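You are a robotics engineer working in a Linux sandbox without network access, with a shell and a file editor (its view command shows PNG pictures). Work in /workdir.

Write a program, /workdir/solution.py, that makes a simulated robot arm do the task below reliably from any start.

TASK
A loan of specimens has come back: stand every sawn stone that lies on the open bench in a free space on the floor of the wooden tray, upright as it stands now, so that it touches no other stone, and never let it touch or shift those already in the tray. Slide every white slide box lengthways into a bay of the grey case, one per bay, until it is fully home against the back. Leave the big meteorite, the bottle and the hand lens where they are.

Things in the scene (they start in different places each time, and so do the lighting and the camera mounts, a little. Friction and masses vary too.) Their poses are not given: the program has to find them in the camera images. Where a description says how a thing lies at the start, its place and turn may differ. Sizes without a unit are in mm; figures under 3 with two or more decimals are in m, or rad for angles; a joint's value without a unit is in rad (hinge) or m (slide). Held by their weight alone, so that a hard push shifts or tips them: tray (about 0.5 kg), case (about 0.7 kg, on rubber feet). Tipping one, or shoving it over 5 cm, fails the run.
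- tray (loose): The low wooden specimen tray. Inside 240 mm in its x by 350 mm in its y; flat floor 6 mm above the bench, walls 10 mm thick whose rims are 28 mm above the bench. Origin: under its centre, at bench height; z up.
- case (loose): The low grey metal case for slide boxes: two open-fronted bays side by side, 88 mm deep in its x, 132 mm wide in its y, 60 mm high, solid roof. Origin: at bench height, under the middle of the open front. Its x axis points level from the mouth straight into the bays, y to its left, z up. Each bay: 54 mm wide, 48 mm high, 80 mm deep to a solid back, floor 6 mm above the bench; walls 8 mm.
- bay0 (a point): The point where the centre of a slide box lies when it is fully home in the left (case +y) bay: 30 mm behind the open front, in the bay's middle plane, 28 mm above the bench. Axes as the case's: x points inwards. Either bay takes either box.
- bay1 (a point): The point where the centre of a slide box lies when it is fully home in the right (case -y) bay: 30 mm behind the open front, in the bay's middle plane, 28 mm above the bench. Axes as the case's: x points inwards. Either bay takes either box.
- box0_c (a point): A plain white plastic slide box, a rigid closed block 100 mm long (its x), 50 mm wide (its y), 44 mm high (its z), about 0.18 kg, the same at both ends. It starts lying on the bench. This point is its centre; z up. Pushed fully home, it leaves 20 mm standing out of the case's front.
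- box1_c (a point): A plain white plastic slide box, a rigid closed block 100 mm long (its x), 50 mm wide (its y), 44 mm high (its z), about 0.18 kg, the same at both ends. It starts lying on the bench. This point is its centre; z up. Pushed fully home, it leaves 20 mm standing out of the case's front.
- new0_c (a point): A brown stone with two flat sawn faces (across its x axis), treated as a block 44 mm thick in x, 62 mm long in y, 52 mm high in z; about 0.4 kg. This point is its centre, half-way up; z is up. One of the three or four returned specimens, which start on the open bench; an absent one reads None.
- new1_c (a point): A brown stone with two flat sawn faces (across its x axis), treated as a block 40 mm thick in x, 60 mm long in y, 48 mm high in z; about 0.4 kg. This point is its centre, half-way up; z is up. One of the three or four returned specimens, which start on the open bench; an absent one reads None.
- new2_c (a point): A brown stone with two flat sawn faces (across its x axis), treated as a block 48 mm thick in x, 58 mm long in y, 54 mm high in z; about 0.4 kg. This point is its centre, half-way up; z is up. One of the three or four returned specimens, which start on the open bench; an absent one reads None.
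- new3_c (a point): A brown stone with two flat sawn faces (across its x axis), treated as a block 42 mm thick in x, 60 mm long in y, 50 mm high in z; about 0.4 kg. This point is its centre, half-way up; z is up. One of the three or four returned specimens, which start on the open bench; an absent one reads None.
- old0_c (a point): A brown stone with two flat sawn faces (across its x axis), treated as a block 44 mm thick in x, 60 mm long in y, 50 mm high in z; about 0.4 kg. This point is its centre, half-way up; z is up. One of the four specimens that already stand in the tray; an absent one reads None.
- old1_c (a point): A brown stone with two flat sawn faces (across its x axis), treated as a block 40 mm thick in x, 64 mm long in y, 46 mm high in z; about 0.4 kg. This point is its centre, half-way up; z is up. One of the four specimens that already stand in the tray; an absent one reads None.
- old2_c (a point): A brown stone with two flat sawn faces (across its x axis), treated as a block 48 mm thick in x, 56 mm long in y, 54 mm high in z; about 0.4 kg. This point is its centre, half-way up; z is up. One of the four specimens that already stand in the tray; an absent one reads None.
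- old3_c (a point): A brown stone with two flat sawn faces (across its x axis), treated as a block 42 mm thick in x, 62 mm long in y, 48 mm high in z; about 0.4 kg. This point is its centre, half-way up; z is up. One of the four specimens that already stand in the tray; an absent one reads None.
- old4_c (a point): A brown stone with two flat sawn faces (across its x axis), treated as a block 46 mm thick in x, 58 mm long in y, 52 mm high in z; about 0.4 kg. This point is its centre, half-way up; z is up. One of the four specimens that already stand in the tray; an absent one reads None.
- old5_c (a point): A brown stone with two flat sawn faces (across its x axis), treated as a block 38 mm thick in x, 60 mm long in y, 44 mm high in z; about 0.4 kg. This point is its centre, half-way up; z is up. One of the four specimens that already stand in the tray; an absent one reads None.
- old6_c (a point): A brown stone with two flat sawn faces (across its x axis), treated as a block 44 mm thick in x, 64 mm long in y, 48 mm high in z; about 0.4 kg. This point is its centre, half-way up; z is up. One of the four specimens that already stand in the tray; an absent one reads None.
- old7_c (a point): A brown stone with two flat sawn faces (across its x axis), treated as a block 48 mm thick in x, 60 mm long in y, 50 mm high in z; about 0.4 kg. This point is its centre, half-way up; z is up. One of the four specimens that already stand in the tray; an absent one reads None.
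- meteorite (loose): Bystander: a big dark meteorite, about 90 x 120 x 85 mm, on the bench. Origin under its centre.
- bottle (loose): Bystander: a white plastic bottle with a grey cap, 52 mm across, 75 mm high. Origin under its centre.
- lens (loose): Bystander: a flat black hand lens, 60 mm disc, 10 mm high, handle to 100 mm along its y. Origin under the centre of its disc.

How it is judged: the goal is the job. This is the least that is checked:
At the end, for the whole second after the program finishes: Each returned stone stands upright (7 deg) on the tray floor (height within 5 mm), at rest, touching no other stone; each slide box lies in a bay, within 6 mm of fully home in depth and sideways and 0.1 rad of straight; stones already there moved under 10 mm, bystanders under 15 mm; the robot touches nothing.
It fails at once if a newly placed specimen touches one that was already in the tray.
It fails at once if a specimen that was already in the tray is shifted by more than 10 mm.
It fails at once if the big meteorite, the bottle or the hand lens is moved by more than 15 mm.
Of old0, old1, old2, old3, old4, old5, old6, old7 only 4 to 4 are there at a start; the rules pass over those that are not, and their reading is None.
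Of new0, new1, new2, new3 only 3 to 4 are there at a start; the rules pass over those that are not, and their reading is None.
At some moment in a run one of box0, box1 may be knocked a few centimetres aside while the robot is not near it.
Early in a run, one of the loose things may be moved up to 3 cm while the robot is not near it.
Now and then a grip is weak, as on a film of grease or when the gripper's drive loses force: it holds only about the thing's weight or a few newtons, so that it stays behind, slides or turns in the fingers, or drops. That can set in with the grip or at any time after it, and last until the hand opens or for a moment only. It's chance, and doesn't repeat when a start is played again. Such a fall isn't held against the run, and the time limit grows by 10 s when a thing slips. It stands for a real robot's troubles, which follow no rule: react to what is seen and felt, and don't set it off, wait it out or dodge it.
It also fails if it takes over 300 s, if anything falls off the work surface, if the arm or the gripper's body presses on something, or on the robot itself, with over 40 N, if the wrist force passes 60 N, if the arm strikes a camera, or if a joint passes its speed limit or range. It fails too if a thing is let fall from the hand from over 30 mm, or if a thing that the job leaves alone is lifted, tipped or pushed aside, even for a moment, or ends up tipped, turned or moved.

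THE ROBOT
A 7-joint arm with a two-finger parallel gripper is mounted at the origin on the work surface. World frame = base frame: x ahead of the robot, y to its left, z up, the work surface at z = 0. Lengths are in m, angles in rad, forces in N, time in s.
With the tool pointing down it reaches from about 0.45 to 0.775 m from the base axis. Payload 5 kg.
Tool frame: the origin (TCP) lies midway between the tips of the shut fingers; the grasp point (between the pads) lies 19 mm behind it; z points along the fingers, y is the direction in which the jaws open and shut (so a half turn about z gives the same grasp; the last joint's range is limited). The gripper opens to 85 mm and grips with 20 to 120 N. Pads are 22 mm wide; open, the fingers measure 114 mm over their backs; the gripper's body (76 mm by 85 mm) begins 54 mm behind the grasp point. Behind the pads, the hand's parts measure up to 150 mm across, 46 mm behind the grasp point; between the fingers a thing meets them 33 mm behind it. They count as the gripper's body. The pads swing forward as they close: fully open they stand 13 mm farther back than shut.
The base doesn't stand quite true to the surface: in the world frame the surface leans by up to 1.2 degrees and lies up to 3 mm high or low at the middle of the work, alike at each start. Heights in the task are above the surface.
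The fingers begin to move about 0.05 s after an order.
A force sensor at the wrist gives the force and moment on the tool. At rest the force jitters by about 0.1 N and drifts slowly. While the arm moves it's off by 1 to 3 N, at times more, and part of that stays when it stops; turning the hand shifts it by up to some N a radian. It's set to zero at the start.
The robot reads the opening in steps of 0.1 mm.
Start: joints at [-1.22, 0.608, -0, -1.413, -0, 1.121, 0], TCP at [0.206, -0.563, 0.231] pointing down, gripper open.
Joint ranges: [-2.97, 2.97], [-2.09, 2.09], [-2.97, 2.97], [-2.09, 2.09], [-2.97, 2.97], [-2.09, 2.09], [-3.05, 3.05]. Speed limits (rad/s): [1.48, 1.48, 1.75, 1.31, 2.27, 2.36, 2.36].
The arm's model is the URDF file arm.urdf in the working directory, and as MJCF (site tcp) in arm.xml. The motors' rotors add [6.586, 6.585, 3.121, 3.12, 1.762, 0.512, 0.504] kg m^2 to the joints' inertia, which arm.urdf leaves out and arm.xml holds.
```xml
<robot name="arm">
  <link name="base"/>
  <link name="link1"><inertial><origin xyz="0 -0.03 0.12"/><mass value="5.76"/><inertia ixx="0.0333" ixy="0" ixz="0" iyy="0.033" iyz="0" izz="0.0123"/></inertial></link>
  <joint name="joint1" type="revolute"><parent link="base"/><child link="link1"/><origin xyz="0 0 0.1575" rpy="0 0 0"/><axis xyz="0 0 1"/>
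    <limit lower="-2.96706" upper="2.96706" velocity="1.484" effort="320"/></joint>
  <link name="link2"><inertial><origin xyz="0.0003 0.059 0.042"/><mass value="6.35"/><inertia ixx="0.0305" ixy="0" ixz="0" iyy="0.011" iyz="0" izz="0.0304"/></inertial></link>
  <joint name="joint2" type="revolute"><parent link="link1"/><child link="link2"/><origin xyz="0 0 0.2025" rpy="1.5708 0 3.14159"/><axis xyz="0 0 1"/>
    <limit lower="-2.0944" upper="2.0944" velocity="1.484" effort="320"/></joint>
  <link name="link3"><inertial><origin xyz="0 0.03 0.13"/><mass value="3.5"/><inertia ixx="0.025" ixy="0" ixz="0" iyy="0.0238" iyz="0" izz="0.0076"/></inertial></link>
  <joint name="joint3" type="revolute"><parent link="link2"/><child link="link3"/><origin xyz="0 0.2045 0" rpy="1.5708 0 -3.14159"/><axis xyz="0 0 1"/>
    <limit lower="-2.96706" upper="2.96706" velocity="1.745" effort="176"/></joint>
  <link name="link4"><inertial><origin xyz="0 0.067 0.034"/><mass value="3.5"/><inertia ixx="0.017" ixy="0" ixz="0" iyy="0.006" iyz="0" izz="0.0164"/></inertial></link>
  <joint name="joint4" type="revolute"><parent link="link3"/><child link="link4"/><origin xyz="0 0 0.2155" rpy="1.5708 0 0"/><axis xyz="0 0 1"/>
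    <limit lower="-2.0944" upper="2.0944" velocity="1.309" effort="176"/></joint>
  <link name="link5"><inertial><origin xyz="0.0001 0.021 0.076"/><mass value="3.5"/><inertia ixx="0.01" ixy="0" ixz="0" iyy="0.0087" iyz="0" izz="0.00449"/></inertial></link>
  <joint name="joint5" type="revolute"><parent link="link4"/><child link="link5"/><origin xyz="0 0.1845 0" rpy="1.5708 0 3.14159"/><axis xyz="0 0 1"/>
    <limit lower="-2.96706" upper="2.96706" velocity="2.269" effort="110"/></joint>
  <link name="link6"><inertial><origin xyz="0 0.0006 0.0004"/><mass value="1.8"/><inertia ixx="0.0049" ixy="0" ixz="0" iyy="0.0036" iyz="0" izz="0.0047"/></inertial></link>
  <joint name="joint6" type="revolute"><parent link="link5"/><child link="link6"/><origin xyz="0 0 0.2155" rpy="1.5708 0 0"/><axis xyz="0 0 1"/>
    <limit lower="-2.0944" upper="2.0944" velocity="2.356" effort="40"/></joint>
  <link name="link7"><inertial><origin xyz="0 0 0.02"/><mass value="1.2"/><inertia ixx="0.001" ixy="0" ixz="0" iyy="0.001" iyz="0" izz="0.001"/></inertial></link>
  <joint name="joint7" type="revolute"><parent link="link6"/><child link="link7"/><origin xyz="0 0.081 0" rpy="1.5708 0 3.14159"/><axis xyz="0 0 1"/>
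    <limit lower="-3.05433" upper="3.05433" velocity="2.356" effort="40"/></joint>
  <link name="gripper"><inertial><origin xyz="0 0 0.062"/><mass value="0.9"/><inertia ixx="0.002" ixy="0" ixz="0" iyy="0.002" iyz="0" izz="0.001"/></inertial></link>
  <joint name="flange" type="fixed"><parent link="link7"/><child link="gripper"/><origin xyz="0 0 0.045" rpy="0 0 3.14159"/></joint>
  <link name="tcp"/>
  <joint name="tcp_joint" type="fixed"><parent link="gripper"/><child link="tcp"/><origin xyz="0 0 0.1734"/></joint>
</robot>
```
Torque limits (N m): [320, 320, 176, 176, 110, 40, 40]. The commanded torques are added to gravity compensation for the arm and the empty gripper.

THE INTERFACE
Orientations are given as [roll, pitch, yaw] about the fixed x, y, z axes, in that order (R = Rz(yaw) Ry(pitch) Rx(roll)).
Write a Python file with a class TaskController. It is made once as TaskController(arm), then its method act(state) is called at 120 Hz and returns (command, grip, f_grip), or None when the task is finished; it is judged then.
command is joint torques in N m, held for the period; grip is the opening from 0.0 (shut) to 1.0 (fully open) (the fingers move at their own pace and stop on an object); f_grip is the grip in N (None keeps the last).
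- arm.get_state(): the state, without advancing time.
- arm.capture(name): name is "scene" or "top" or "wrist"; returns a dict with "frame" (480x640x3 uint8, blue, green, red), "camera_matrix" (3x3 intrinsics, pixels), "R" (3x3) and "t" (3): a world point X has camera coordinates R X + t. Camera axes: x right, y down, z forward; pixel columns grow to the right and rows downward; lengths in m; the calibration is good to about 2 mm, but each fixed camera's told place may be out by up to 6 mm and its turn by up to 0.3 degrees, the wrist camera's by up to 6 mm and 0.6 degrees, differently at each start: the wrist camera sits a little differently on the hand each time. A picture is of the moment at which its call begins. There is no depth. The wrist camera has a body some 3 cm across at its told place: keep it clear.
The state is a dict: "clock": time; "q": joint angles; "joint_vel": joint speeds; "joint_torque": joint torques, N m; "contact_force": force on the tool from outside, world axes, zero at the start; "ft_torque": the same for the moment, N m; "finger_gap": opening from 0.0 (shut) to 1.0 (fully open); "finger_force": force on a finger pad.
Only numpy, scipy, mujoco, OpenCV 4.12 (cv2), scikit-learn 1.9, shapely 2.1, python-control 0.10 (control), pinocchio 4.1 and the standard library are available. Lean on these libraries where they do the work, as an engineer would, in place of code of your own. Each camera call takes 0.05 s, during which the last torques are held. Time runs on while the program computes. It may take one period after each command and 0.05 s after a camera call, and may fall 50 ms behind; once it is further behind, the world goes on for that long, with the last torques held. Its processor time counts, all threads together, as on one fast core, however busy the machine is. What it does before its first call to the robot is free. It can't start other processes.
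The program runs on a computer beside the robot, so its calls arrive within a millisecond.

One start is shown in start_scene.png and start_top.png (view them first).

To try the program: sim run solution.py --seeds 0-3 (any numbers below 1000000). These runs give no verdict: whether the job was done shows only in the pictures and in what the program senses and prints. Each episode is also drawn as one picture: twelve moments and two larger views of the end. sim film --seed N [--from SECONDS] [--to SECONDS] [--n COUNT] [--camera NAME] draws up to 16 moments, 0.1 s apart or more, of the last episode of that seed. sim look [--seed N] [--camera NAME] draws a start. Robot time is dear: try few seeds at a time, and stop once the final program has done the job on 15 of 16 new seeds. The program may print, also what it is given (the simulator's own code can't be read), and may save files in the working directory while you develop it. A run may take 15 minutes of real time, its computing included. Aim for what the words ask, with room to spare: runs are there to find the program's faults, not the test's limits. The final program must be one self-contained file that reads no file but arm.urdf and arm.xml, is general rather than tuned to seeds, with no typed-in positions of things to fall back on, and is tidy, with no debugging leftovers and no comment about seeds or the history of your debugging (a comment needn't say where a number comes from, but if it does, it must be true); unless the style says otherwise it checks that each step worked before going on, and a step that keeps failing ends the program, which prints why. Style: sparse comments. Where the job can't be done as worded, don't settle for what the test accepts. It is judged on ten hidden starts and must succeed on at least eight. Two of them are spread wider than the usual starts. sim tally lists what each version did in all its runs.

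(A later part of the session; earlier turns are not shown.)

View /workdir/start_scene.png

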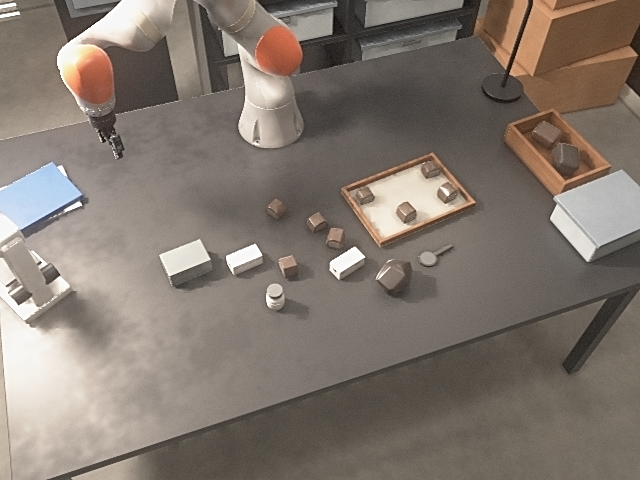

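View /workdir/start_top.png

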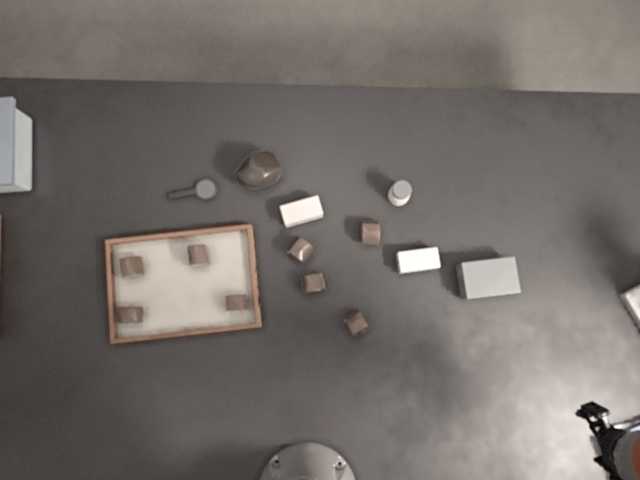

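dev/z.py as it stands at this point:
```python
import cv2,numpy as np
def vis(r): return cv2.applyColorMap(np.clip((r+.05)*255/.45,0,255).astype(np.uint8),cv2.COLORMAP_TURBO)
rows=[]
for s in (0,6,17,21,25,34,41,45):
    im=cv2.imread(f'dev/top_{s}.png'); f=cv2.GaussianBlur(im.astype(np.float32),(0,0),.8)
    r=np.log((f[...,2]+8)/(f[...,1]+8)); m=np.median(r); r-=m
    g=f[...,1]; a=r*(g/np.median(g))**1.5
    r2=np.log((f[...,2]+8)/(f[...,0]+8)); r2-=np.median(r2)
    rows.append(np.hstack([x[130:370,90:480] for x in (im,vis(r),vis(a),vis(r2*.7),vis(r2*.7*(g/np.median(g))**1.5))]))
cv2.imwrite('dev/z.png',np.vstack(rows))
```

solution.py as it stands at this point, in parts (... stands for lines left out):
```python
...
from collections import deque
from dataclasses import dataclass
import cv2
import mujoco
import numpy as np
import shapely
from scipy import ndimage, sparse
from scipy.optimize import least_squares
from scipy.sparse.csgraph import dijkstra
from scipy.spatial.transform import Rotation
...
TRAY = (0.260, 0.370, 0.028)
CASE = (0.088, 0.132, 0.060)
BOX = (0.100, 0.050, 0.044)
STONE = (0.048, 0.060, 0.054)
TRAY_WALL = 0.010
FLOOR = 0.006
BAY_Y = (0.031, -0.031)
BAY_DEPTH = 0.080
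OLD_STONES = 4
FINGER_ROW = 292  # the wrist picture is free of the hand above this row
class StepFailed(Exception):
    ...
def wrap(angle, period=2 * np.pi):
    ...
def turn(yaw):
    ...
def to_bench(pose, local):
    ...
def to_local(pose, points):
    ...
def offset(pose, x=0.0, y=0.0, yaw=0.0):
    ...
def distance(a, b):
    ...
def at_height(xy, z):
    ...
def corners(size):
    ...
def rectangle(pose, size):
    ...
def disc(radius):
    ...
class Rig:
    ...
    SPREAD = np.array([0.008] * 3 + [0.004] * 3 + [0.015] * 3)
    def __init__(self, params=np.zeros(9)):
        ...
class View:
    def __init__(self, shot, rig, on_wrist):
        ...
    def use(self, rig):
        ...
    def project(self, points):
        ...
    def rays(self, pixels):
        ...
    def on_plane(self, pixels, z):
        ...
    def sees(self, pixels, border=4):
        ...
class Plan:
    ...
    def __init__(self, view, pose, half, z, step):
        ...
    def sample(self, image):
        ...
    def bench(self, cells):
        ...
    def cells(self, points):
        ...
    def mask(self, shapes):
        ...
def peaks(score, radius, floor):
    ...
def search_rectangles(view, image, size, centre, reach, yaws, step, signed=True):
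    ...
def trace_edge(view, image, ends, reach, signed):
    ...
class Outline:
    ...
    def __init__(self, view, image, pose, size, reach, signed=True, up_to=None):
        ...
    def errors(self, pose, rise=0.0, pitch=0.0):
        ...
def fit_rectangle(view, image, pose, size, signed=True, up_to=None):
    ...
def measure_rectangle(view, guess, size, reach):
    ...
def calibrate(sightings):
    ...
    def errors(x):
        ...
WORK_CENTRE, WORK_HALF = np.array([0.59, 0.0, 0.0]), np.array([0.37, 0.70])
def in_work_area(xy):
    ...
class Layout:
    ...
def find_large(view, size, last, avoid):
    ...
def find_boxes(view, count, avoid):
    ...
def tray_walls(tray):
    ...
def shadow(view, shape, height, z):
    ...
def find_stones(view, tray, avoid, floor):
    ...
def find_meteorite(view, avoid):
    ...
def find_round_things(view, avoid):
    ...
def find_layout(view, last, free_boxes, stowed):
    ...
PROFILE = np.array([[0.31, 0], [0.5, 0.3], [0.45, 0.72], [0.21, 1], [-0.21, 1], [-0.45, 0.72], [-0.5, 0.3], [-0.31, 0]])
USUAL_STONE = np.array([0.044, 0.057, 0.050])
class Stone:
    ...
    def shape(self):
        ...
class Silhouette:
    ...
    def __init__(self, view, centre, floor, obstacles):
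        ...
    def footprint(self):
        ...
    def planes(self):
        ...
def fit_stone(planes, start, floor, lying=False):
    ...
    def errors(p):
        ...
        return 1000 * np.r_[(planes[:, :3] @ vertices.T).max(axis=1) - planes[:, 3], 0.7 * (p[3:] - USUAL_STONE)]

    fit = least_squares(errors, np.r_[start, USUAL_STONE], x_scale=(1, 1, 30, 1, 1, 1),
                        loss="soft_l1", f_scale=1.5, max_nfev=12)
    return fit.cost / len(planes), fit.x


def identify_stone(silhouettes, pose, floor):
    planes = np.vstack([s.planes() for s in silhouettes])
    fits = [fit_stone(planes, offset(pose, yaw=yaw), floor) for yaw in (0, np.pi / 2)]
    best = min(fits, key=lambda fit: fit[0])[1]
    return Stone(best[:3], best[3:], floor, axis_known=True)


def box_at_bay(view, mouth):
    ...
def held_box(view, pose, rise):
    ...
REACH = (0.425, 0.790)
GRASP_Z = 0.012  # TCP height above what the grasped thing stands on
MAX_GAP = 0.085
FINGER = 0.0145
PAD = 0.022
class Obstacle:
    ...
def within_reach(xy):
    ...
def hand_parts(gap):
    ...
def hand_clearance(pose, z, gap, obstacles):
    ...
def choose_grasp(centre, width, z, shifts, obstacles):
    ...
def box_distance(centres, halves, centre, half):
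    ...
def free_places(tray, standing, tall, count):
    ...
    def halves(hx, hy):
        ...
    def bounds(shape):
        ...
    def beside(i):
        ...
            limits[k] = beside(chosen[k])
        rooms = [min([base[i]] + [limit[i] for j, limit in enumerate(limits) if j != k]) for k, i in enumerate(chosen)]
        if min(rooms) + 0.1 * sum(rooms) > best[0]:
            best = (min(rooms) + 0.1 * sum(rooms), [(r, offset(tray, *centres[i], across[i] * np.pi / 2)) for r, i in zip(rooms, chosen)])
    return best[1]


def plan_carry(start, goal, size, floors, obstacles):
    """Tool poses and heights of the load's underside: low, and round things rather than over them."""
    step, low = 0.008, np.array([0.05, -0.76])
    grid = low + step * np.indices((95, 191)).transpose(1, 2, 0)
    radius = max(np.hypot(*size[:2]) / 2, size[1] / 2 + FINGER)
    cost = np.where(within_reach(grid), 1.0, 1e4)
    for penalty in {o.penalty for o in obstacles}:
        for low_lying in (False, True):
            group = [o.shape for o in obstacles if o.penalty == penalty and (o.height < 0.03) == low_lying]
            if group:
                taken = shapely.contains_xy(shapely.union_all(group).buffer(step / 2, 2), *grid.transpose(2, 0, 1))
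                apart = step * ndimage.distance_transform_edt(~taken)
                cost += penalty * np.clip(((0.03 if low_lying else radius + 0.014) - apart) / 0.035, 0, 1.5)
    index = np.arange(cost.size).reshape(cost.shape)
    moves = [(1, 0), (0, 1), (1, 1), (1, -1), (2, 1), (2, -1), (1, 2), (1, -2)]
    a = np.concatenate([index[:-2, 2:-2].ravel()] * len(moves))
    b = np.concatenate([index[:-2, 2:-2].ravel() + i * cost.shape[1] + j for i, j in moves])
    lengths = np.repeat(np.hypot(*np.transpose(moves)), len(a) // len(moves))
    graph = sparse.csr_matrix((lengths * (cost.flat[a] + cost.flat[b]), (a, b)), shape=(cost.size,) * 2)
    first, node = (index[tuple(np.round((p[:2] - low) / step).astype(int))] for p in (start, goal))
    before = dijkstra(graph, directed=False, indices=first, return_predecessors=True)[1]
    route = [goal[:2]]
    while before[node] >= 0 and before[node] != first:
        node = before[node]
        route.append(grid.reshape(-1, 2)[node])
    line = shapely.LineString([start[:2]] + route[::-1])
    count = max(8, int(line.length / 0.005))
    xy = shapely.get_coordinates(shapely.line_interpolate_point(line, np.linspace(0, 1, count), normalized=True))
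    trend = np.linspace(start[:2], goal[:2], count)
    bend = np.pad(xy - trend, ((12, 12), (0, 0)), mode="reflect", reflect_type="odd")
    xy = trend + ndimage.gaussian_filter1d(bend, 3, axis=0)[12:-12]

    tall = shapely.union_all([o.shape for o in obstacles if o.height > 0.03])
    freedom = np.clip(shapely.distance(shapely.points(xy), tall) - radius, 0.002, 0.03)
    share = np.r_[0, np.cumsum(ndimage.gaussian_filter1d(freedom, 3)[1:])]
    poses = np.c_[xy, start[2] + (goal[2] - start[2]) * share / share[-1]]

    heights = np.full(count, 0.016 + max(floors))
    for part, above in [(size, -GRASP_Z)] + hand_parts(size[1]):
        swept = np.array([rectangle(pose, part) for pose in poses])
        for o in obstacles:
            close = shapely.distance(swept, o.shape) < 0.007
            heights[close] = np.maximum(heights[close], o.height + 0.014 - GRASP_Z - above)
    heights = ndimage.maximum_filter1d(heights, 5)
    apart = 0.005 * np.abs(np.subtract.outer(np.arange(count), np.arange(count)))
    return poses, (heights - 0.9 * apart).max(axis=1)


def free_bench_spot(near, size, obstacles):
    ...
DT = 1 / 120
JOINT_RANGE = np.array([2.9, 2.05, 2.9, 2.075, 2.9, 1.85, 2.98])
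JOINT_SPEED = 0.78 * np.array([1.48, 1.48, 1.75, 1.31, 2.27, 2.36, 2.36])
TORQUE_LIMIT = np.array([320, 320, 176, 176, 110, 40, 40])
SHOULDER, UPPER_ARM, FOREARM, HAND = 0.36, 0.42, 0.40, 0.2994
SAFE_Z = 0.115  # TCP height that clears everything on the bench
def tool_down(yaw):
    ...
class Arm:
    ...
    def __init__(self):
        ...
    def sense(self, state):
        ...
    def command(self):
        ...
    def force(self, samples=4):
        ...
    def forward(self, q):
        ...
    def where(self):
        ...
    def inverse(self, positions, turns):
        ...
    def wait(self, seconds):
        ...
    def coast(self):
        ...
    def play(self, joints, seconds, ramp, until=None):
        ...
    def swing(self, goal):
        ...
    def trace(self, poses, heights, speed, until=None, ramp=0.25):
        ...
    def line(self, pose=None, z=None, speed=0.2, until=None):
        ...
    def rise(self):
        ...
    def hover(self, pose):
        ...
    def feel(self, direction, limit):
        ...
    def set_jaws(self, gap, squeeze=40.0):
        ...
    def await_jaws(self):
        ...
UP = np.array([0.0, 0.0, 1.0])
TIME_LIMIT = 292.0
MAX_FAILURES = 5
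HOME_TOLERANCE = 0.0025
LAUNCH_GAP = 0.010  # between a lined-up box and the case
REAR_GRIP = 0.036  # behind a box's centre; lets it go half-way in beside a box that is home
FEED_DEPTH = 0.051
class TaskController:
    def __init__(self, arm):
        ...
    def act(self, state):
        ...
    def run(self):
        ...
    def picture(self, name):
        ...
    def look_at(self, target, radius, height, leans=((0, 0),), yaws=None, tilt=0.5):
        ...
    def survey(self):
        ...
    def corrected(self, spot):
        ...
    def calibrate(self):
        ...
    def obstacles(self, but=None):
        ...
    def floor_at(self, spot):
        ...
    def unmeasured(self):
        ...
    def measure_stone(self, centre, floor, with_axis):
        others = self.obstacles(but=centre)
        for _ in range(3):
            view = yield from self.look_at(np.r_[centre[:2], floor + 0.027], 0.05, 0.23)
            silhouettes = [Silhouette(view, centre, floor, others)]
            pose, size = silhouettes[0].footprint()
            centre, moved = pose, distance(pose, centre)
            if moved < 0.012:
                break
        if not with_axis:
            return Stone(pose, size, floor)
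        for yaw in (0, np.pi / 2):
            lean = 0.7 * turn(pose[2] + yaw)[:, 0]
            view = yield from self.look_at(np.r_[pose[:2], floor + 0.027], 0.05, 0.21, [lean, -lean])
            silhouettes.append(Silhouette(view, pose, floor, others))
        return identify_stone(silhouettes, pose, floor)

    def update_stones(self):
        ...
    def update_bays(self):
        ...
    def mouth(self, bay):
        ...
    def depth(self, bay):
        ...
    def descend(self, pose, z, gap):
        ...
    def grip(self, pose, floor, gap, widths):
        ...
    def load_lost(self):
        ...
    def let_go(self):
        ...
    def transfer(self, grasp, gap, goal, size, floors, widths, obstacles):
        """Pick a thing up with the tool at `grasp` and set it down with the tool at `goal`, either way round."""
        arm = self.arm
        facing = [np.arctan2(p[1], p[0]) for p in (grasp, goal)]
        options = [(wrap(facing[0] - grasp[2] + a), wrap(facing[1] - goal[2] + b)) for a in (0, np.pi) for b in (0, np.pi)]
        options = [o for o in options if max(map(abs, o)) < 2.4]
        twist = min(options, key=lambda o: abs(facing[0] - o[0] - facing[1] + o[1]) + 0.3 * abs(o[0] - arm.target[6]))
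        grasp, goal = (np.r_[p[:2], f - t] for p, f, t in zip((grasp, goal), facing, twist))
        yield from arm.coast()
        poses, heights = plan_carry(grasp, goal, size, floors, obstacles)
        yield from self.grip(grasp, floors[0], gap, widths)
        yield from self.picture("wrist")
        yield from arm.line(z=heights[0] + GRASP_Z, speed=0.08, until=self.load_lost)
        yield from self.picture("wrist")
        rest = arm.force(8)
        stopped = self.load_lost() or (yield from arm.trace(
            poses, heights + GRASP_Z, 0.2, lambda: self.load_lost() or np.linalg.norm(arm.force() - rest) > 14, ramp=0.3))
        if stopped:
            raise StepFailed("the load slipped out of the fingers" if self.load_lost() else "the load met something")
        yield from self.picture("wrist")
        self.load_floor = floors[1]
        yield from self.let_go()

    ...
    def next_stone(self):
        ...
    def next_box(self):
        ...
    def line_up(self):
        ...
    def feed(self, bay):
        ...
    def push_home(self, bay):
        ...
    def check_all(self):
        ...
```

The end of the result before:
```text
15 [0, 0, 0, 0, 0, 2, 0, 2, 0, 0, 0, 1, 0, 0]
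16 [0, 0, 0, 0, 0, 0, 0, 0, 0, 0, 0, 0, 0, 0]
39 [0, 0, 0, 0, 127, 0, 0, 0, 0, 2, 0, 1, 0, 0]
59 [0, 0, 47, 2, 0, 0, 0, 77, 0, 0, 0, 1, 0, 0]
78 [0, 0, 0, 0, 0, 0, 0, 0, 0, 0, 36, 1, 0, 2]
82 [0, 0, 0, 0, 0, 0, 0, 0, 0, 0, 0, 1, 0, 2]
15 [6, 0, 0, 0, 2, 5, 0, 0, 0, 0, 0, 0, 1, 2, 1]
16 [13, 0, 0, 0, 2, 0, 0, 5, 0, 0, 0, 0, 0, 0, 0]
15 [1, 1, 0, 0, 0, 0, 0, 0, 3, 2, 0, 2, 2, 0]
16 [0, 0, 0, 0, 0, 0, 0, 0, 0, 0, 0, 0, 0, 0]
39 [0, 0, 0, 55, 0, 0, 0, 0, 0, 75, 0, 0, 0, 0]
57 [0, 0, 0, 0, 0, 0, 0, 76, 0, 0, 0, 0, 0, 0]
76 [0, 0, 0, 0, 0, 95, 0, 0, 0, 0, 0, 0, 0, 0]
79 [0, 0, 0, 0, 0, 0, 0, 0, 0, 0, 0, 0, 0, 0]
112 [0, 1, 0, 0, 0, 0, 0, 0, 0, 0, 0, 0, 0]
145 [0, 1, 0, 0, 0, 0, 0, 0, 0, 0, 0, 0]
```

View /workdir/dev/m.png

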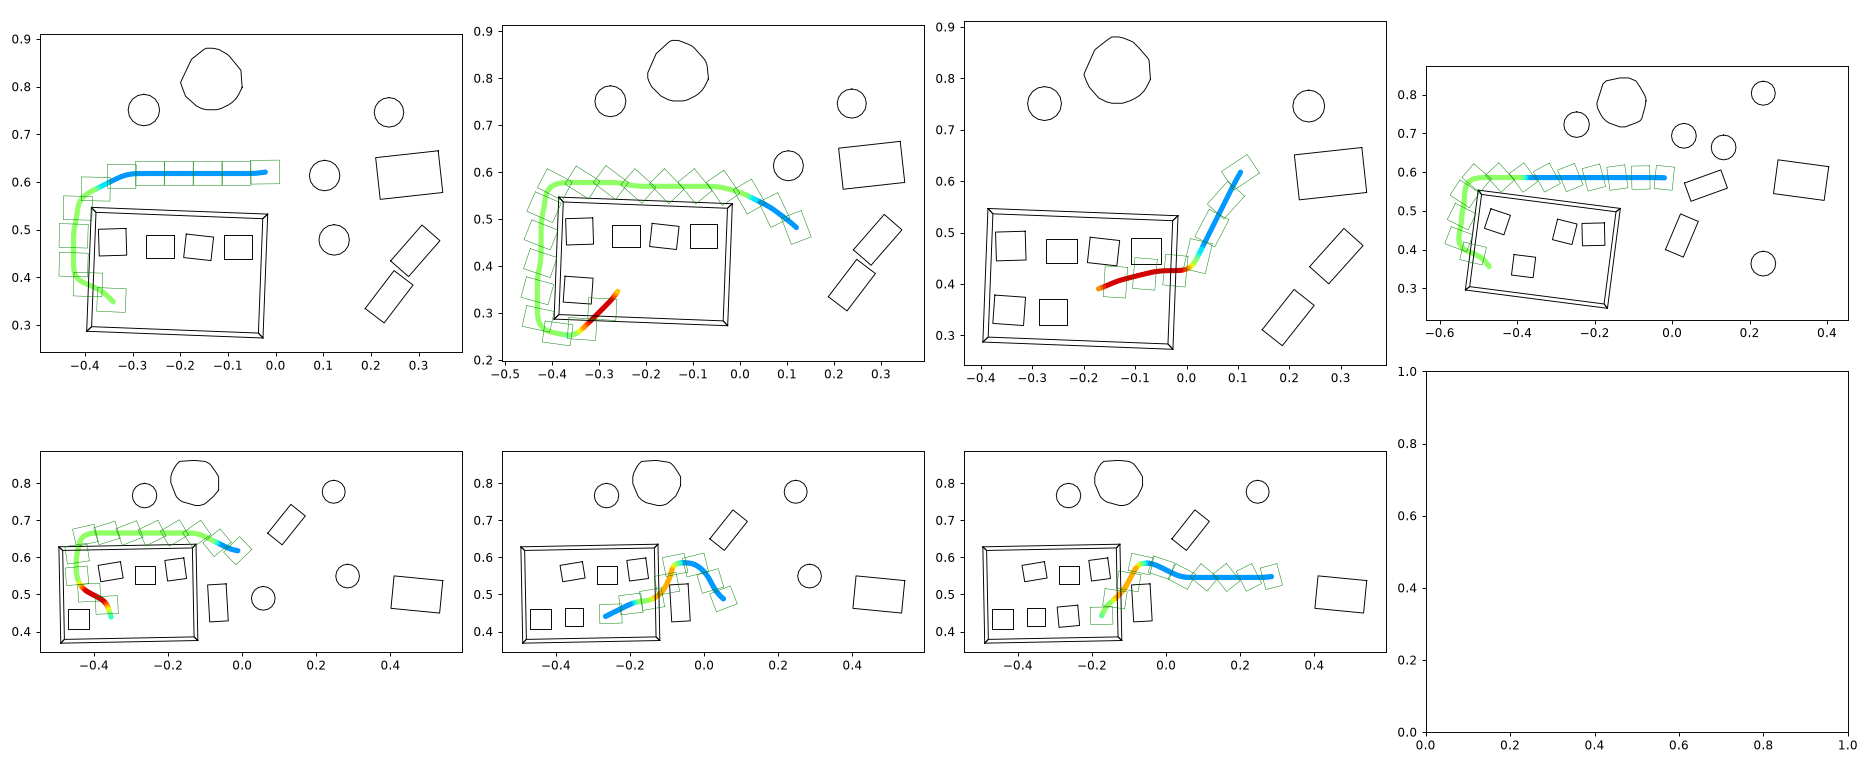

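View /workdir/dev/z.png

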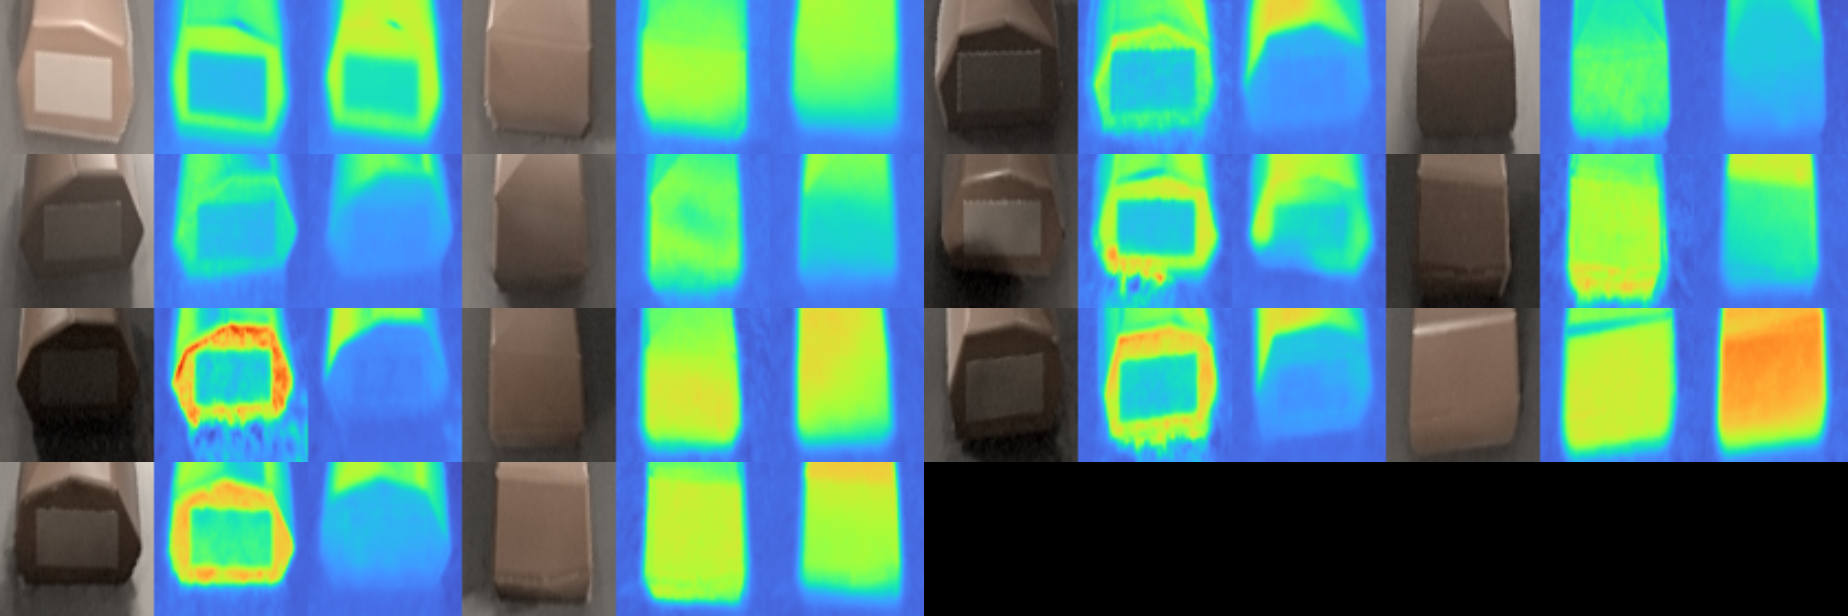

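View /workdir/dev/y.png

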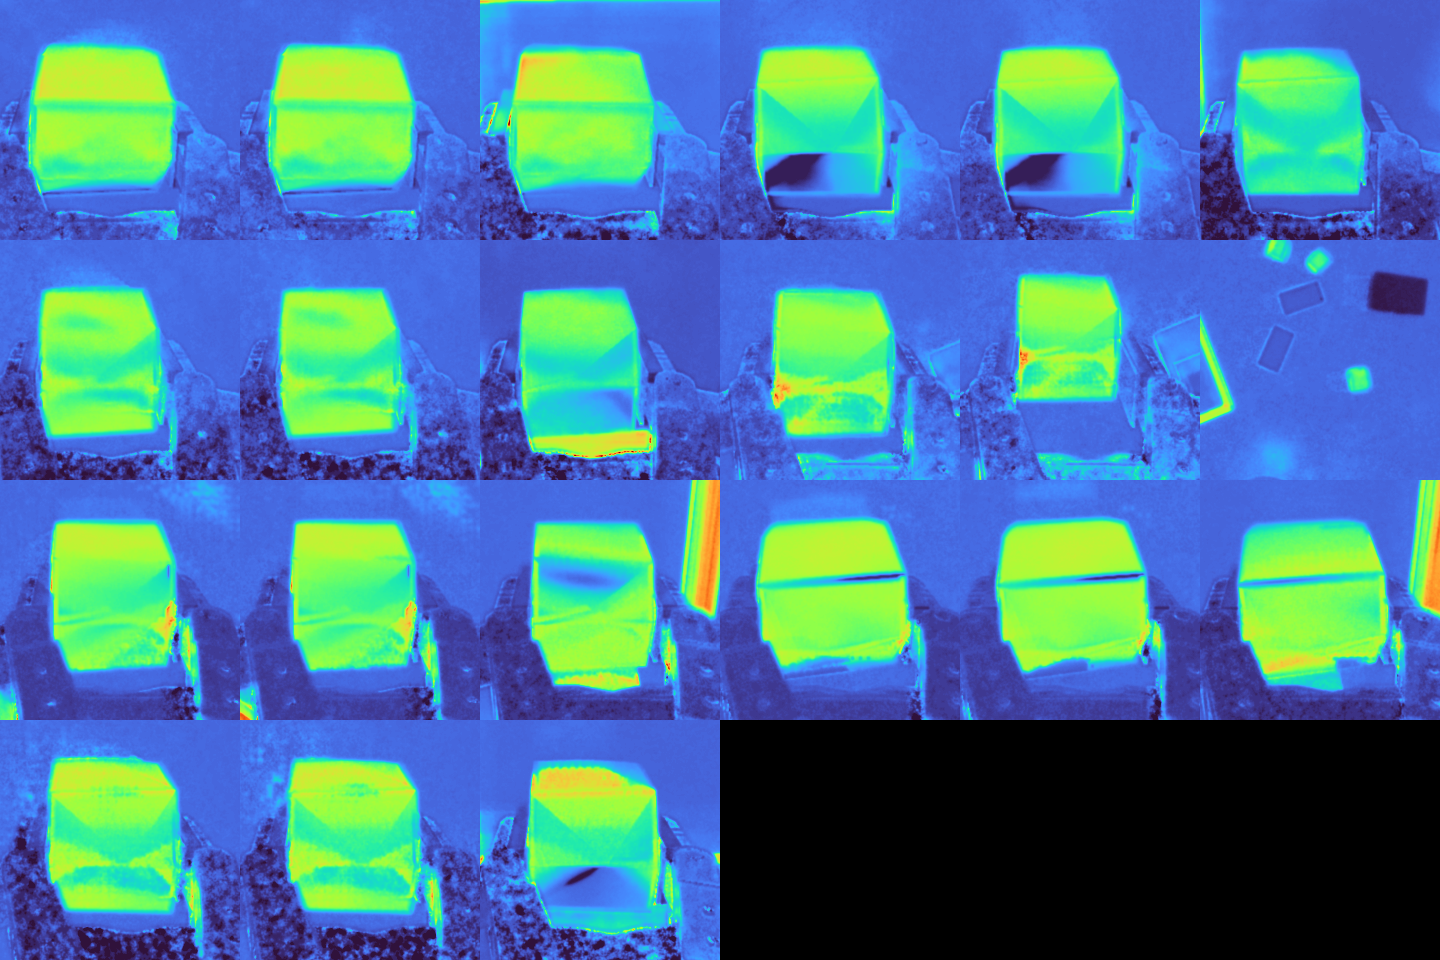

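```bash
cd /workdir; cat > dev/t4.py <<'E'
exec(open('/workdir/dev/lib.py').read())
RR=[load(n) for n in('r2030885','r2002878','r2016018')]
print('tray fit vs wrist')
for R in RR:
    cal=[c for c in R['calls'] if c[0]=='calibrate'][0][3]; case,tray=cal[1]; rig=Rig(cal[0]['params'])
    for s in [s for s in R['shots'] if s['name']=='top'][:5]:
        v=View(s,rig,False); o=[]
        for im in (v.redness,v.brown,v.red):
            f=search_rectangles(v,im,TRAY,tray,.05,tray[2]+.03*np.arange(-7,8),.0025)[0][1]; f=fit_rectangle(v,im,f,TRAY); o.append(None if f is None else ((f[0]-tray)*1000).round(1))
        print(o,((find_large(v,CASE,case,[])-case)*1000).round(1))
def sawn(v,face,floor):
    y,z=np.meshgrid(np.arange(-40,41)*.001,np.arange(-15,66)*.001)
    g=v.project(at_height(to_bench(face,np.stack([0*y,y],-1)),z+floor)).astype(np.float32)
    r=cv2.remap(v.redness,g,None,cv2.INTER_LINEAR)
    inside=cv2.blur(r,(25,15)); sv=cv2.dilate(cv2.blur(r,(3,13)),np.ones((1,7))); sh=cv2.dilate(cv2.blur(r,(21,3)),np.ones((7,1)))
    sc=np.min([np.roll(sv,21,1),np.roll(sv,-21,1),np.roll(sh,-15,0)],0)-inside
    return sc[29:48,32:49].max()
for R in RR:
    for c in R['calls']:
        if c[0]=='identify_stone':
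            o={}
            for s in c[2][0][1:]:
                v=view(R,s['view'][1]); p=c[3]['pose']; d=to_local(p,v.centre[:2]); k=int(abs(d[1])>abs(d[0]))
                o[k]=round(float(sawn(v,offset(offset(p,yaw=k*np.pi/2+(np.pi if d[k]<0 else 0)),.022),0)),3)
            print(o[0],o[1])
def edges(v):
    g=sum(np.hypot(*np.gradient(i)) for i in (v.log_grey,2*v.redness)); return g/(g+.03)
for R in RR:
    for c in R['calls']:
        if c[0]=='plan_carry' and c[1]<75:
            H=[view(R,s['i']) for s in R['shots'] if s['clock']>c[1] and s['gap']<.06 and s['name']=='wrist'][:3]; v=H[0]
            p,Rt=v.shot['tcp']; gap=v.shot['gap']
            x,y=np.meshgrid(np.arange(-.042,.036,.0007),np.arange(-gap/2+.009,gap/2-.009,.002))
            P=p+np.stack([x,y,0*x-.03],-1)@Rt.T
            def prof(w,d): return cv2.remap(edges(w),v.project(P-(0,0,d)).astype(np.float32),None,1).ravel()
            for w in H[1:]: print([round(float(np.corrcoef(prof(v,0),prof(w,d))[0,1]),2) for d in np.arange(0,.031,.003)])
sh=RR[0]['shots'][0]
for s in range(48):
    shot=dict(sh); shot['frame']=cv2.imread(f'dev/top_{s}.png'); L=find_layout(View(shot,Rig(),False),None,2,[])
    ins=[p for p in L.stones if rectangle(L.tray,TRAY).contains(shapely.Point(p))]
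    pl=free_places(L.tray,[rectangle(np.r_[p,L.tray[2]],(.05,.06)) for p in ins],[L.meteorite],len(L.stones)-4)
    ob=[Obstacle(w,.028,0) for w in tray_walls(L.tray)]+[Obstacle(rectangle(L.case,CASE),.06,0),Obstacle(L.meteorite,.088,0),Obstacle(L.bottle,.075,0)]
    print(s,len(ins),len(pl),'place %.0f'%(1000*min(p[0] for p in pl)),'boxroom',[round(1000*choose_grasp(b,.05,.012,(0,.012,-.012),ob+[Obstacle(rectangle(L.boxes[1-i],BOX),.044,0)])[0]) for i,b in enumerate(L.boxes)],'rear r %.3f'%np.hypot(*offset(L.case,-.14,.031)[:2]),'r',np.round([f(np.hypot(*p[:2]) for p in L.boxes+[q for q in L.stones if not any(q is i for i in ins)]) for f in (min,max)],2),'tray r %.2f'%np.hypot(*L.tray[:2]))
E
OMP_NUM_THREADS=1 python dev/t4.py
```

```text
tray fit vs wrist
[array([-5.2,  9.7,  3.1]), array([-4.2,  9.3,  3.2]), array([-4.3,  9.3,  3.6])] [-7.2 10.7  0.6]
[array([-5.1,  9.8,  3.8]), array([-4.2,  9.3,  3.4]), array([-4.3,  9.3,  3.4])] [-7.3 10.7  0.3]
[array([-5.1,  9.7,  3.6]), array([-4.2,  9.3,  3.3]), array([-4.3,  9.3,  3.3])] [-7.2 10.7  0.3]
[array([-5.2,  9.8,  3.9]), array([-4.3,  9.3,  3.3]), array([-4.3,  9.3,  3.4])] [-7.2 10.7  2. ]
[array([-5.1,  9.8,  3.4]), array([-4.3,  9.3,  3.3]), array([-4.3,  9.3,  3.5])] [-7.2 10.7 -0.8]
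[array([5.5, 5.5, 5.6]), array([6.8, 0.7, 5. ]), array([6.6, 0.3, 4.9])] [6.9 0.1 5.7]
[array([5.6, 5.5, 5. ]), array([6.8, 0.7, 5. ]), array([6.6, 0.4, 5. ])] [6.9 0.1 4.7]
[array([5.6, 5.5, 7. ]), array([6.8, 0.6, 5.5]), array([6.6, 0.4, 5.1])] [6.9 0.2 4.4]
Traceback (most recent call last):
  File "/workdir/dev/t4.py", line 9, in <module>
    f=search_rectangles(v,im,TRAY,tray,.05,tray[2]+.03*np.arange(-7,8),.0025)[0][1]; f=fit_rectangle(v,im,f,TRAY); o.append(None if f is None else ((f[0]-tray)*1000).round(1))
      ~~~~~~~~~~~~~~~~~~~~~~~~~~~~~~~~~~~~~~~~~~~~~~~~~~~~~~~~~~~~~~~~~~~~~~~^^^
IndexError: list index out of range
```

```bash
cd /workdir; sed -i "s/=='top'\]\[:5\]/=='top'][:3]/" dev/t4.py; OMP_NUM_THREADS=1 python dev/t4.py | tail -n +8
```

```text
[array([ 0. , -5.3,  4. ]), array([ 0.8, -5. ,  5.2]), array([ 0.7, -5.3,  4.4])] [ 0.5 -6.2 11.2]
[array([-0. , -5.2,  3.5]), array([ 0.8, -5. ,  4.9]), array([ 0.7, -5.3,  4.4])] [ 0.5 -6.2 10.3]
[array([ 0.2, -5.3,  1.3]), array([ 0.8, -5. ,  5.2]), array([ 0.7, -5.3,  4.5])] [ 0.5 -6.1 11.2]
0.095 -0.005
0.072 -0.005
0.037 0.009
0.108 0.002
0.166 -0.005
0.13 -0.001
0.109 0.002
[0.91, 0.45, 0.14, 0.01, 0.04, 0.05, 0.13, 0.21, 0.18, 0.14, 0.09]
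[0.76, 0.39, 0.02, -0.13, -0.08, -0.03, 0.05, 0.09, 0.01, -0.03, 0.01]
[0.96, 0.46, 0.16, 0.12, 0.11, 0.0, -0.05, -0.06, -0.01, -0.05, -0.19]
[0.76, 0.37, 0.07, 0.08, 0.12, -0.02, -0.04, 0.05, 0.02, 0.02, 0.04]
[0.93, 0.42, 0.09, 0.05, 0.14, 0.09, -0.02, -0.13, -0.28, -0.25, -0.14]
[0.74, 0.46, 0.27, 0.23, 0.25, 0.15, 0.05, -0.03, -0.09, 0.02, 0.02]
[0.38, 0.3, 0.22, 0.18, 0.14, 0.16, 0.18, 0.32, 0.25, 0.07, 0.04]
[0.93, 0.53, 0.25, 0.19, 0.24, 0.26, 0.18, 0.13, 0.12, 0.15, 0.12]
[0.23, 0.05, -0.15, -0.13, -0.08, -0.12, -0.17, -0.19, -0.1, -0.01, 0.05]
[0.93, 0.65, 0.48, 0.28, 0.15, 0.07, -0.05, -0.1, -0.16, -0.23, -0.31]
[0.87, 0.65, 0.45, 0.27, 0.14, 0.1, -0.0, -0.05, -0.12, -0.18, -0.28]
[0.9, 0.39, 0.13, 0.19, 0.18, -0.02, -0.05, 0.01, -0.02, 0.02, 0.14]
[0.6, 0.35, 0.14, 0.23, 0.3, 0.2, 0.08, 0.0, -0.09, -0.09, -0.03]
Traceback (most recent call last):
  File "/workdir/dev/t4.py", line 39, in <module>
    shot=dict(sh); shot['frame']=cv2.imread(f'dev/top_{s}.png'); L=find_layout(View(shot,Rig(),False),None,2,[])
                                                                   ~~~~~~~~~~~^^^^^^^^^^^^^^^^^^^^^^^^^^^^^^^^^^
  File "<string>", line 403, in find_layout
  File "<string>", line 316, in find_large
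StepFailed: the top camera does not see the tray
```

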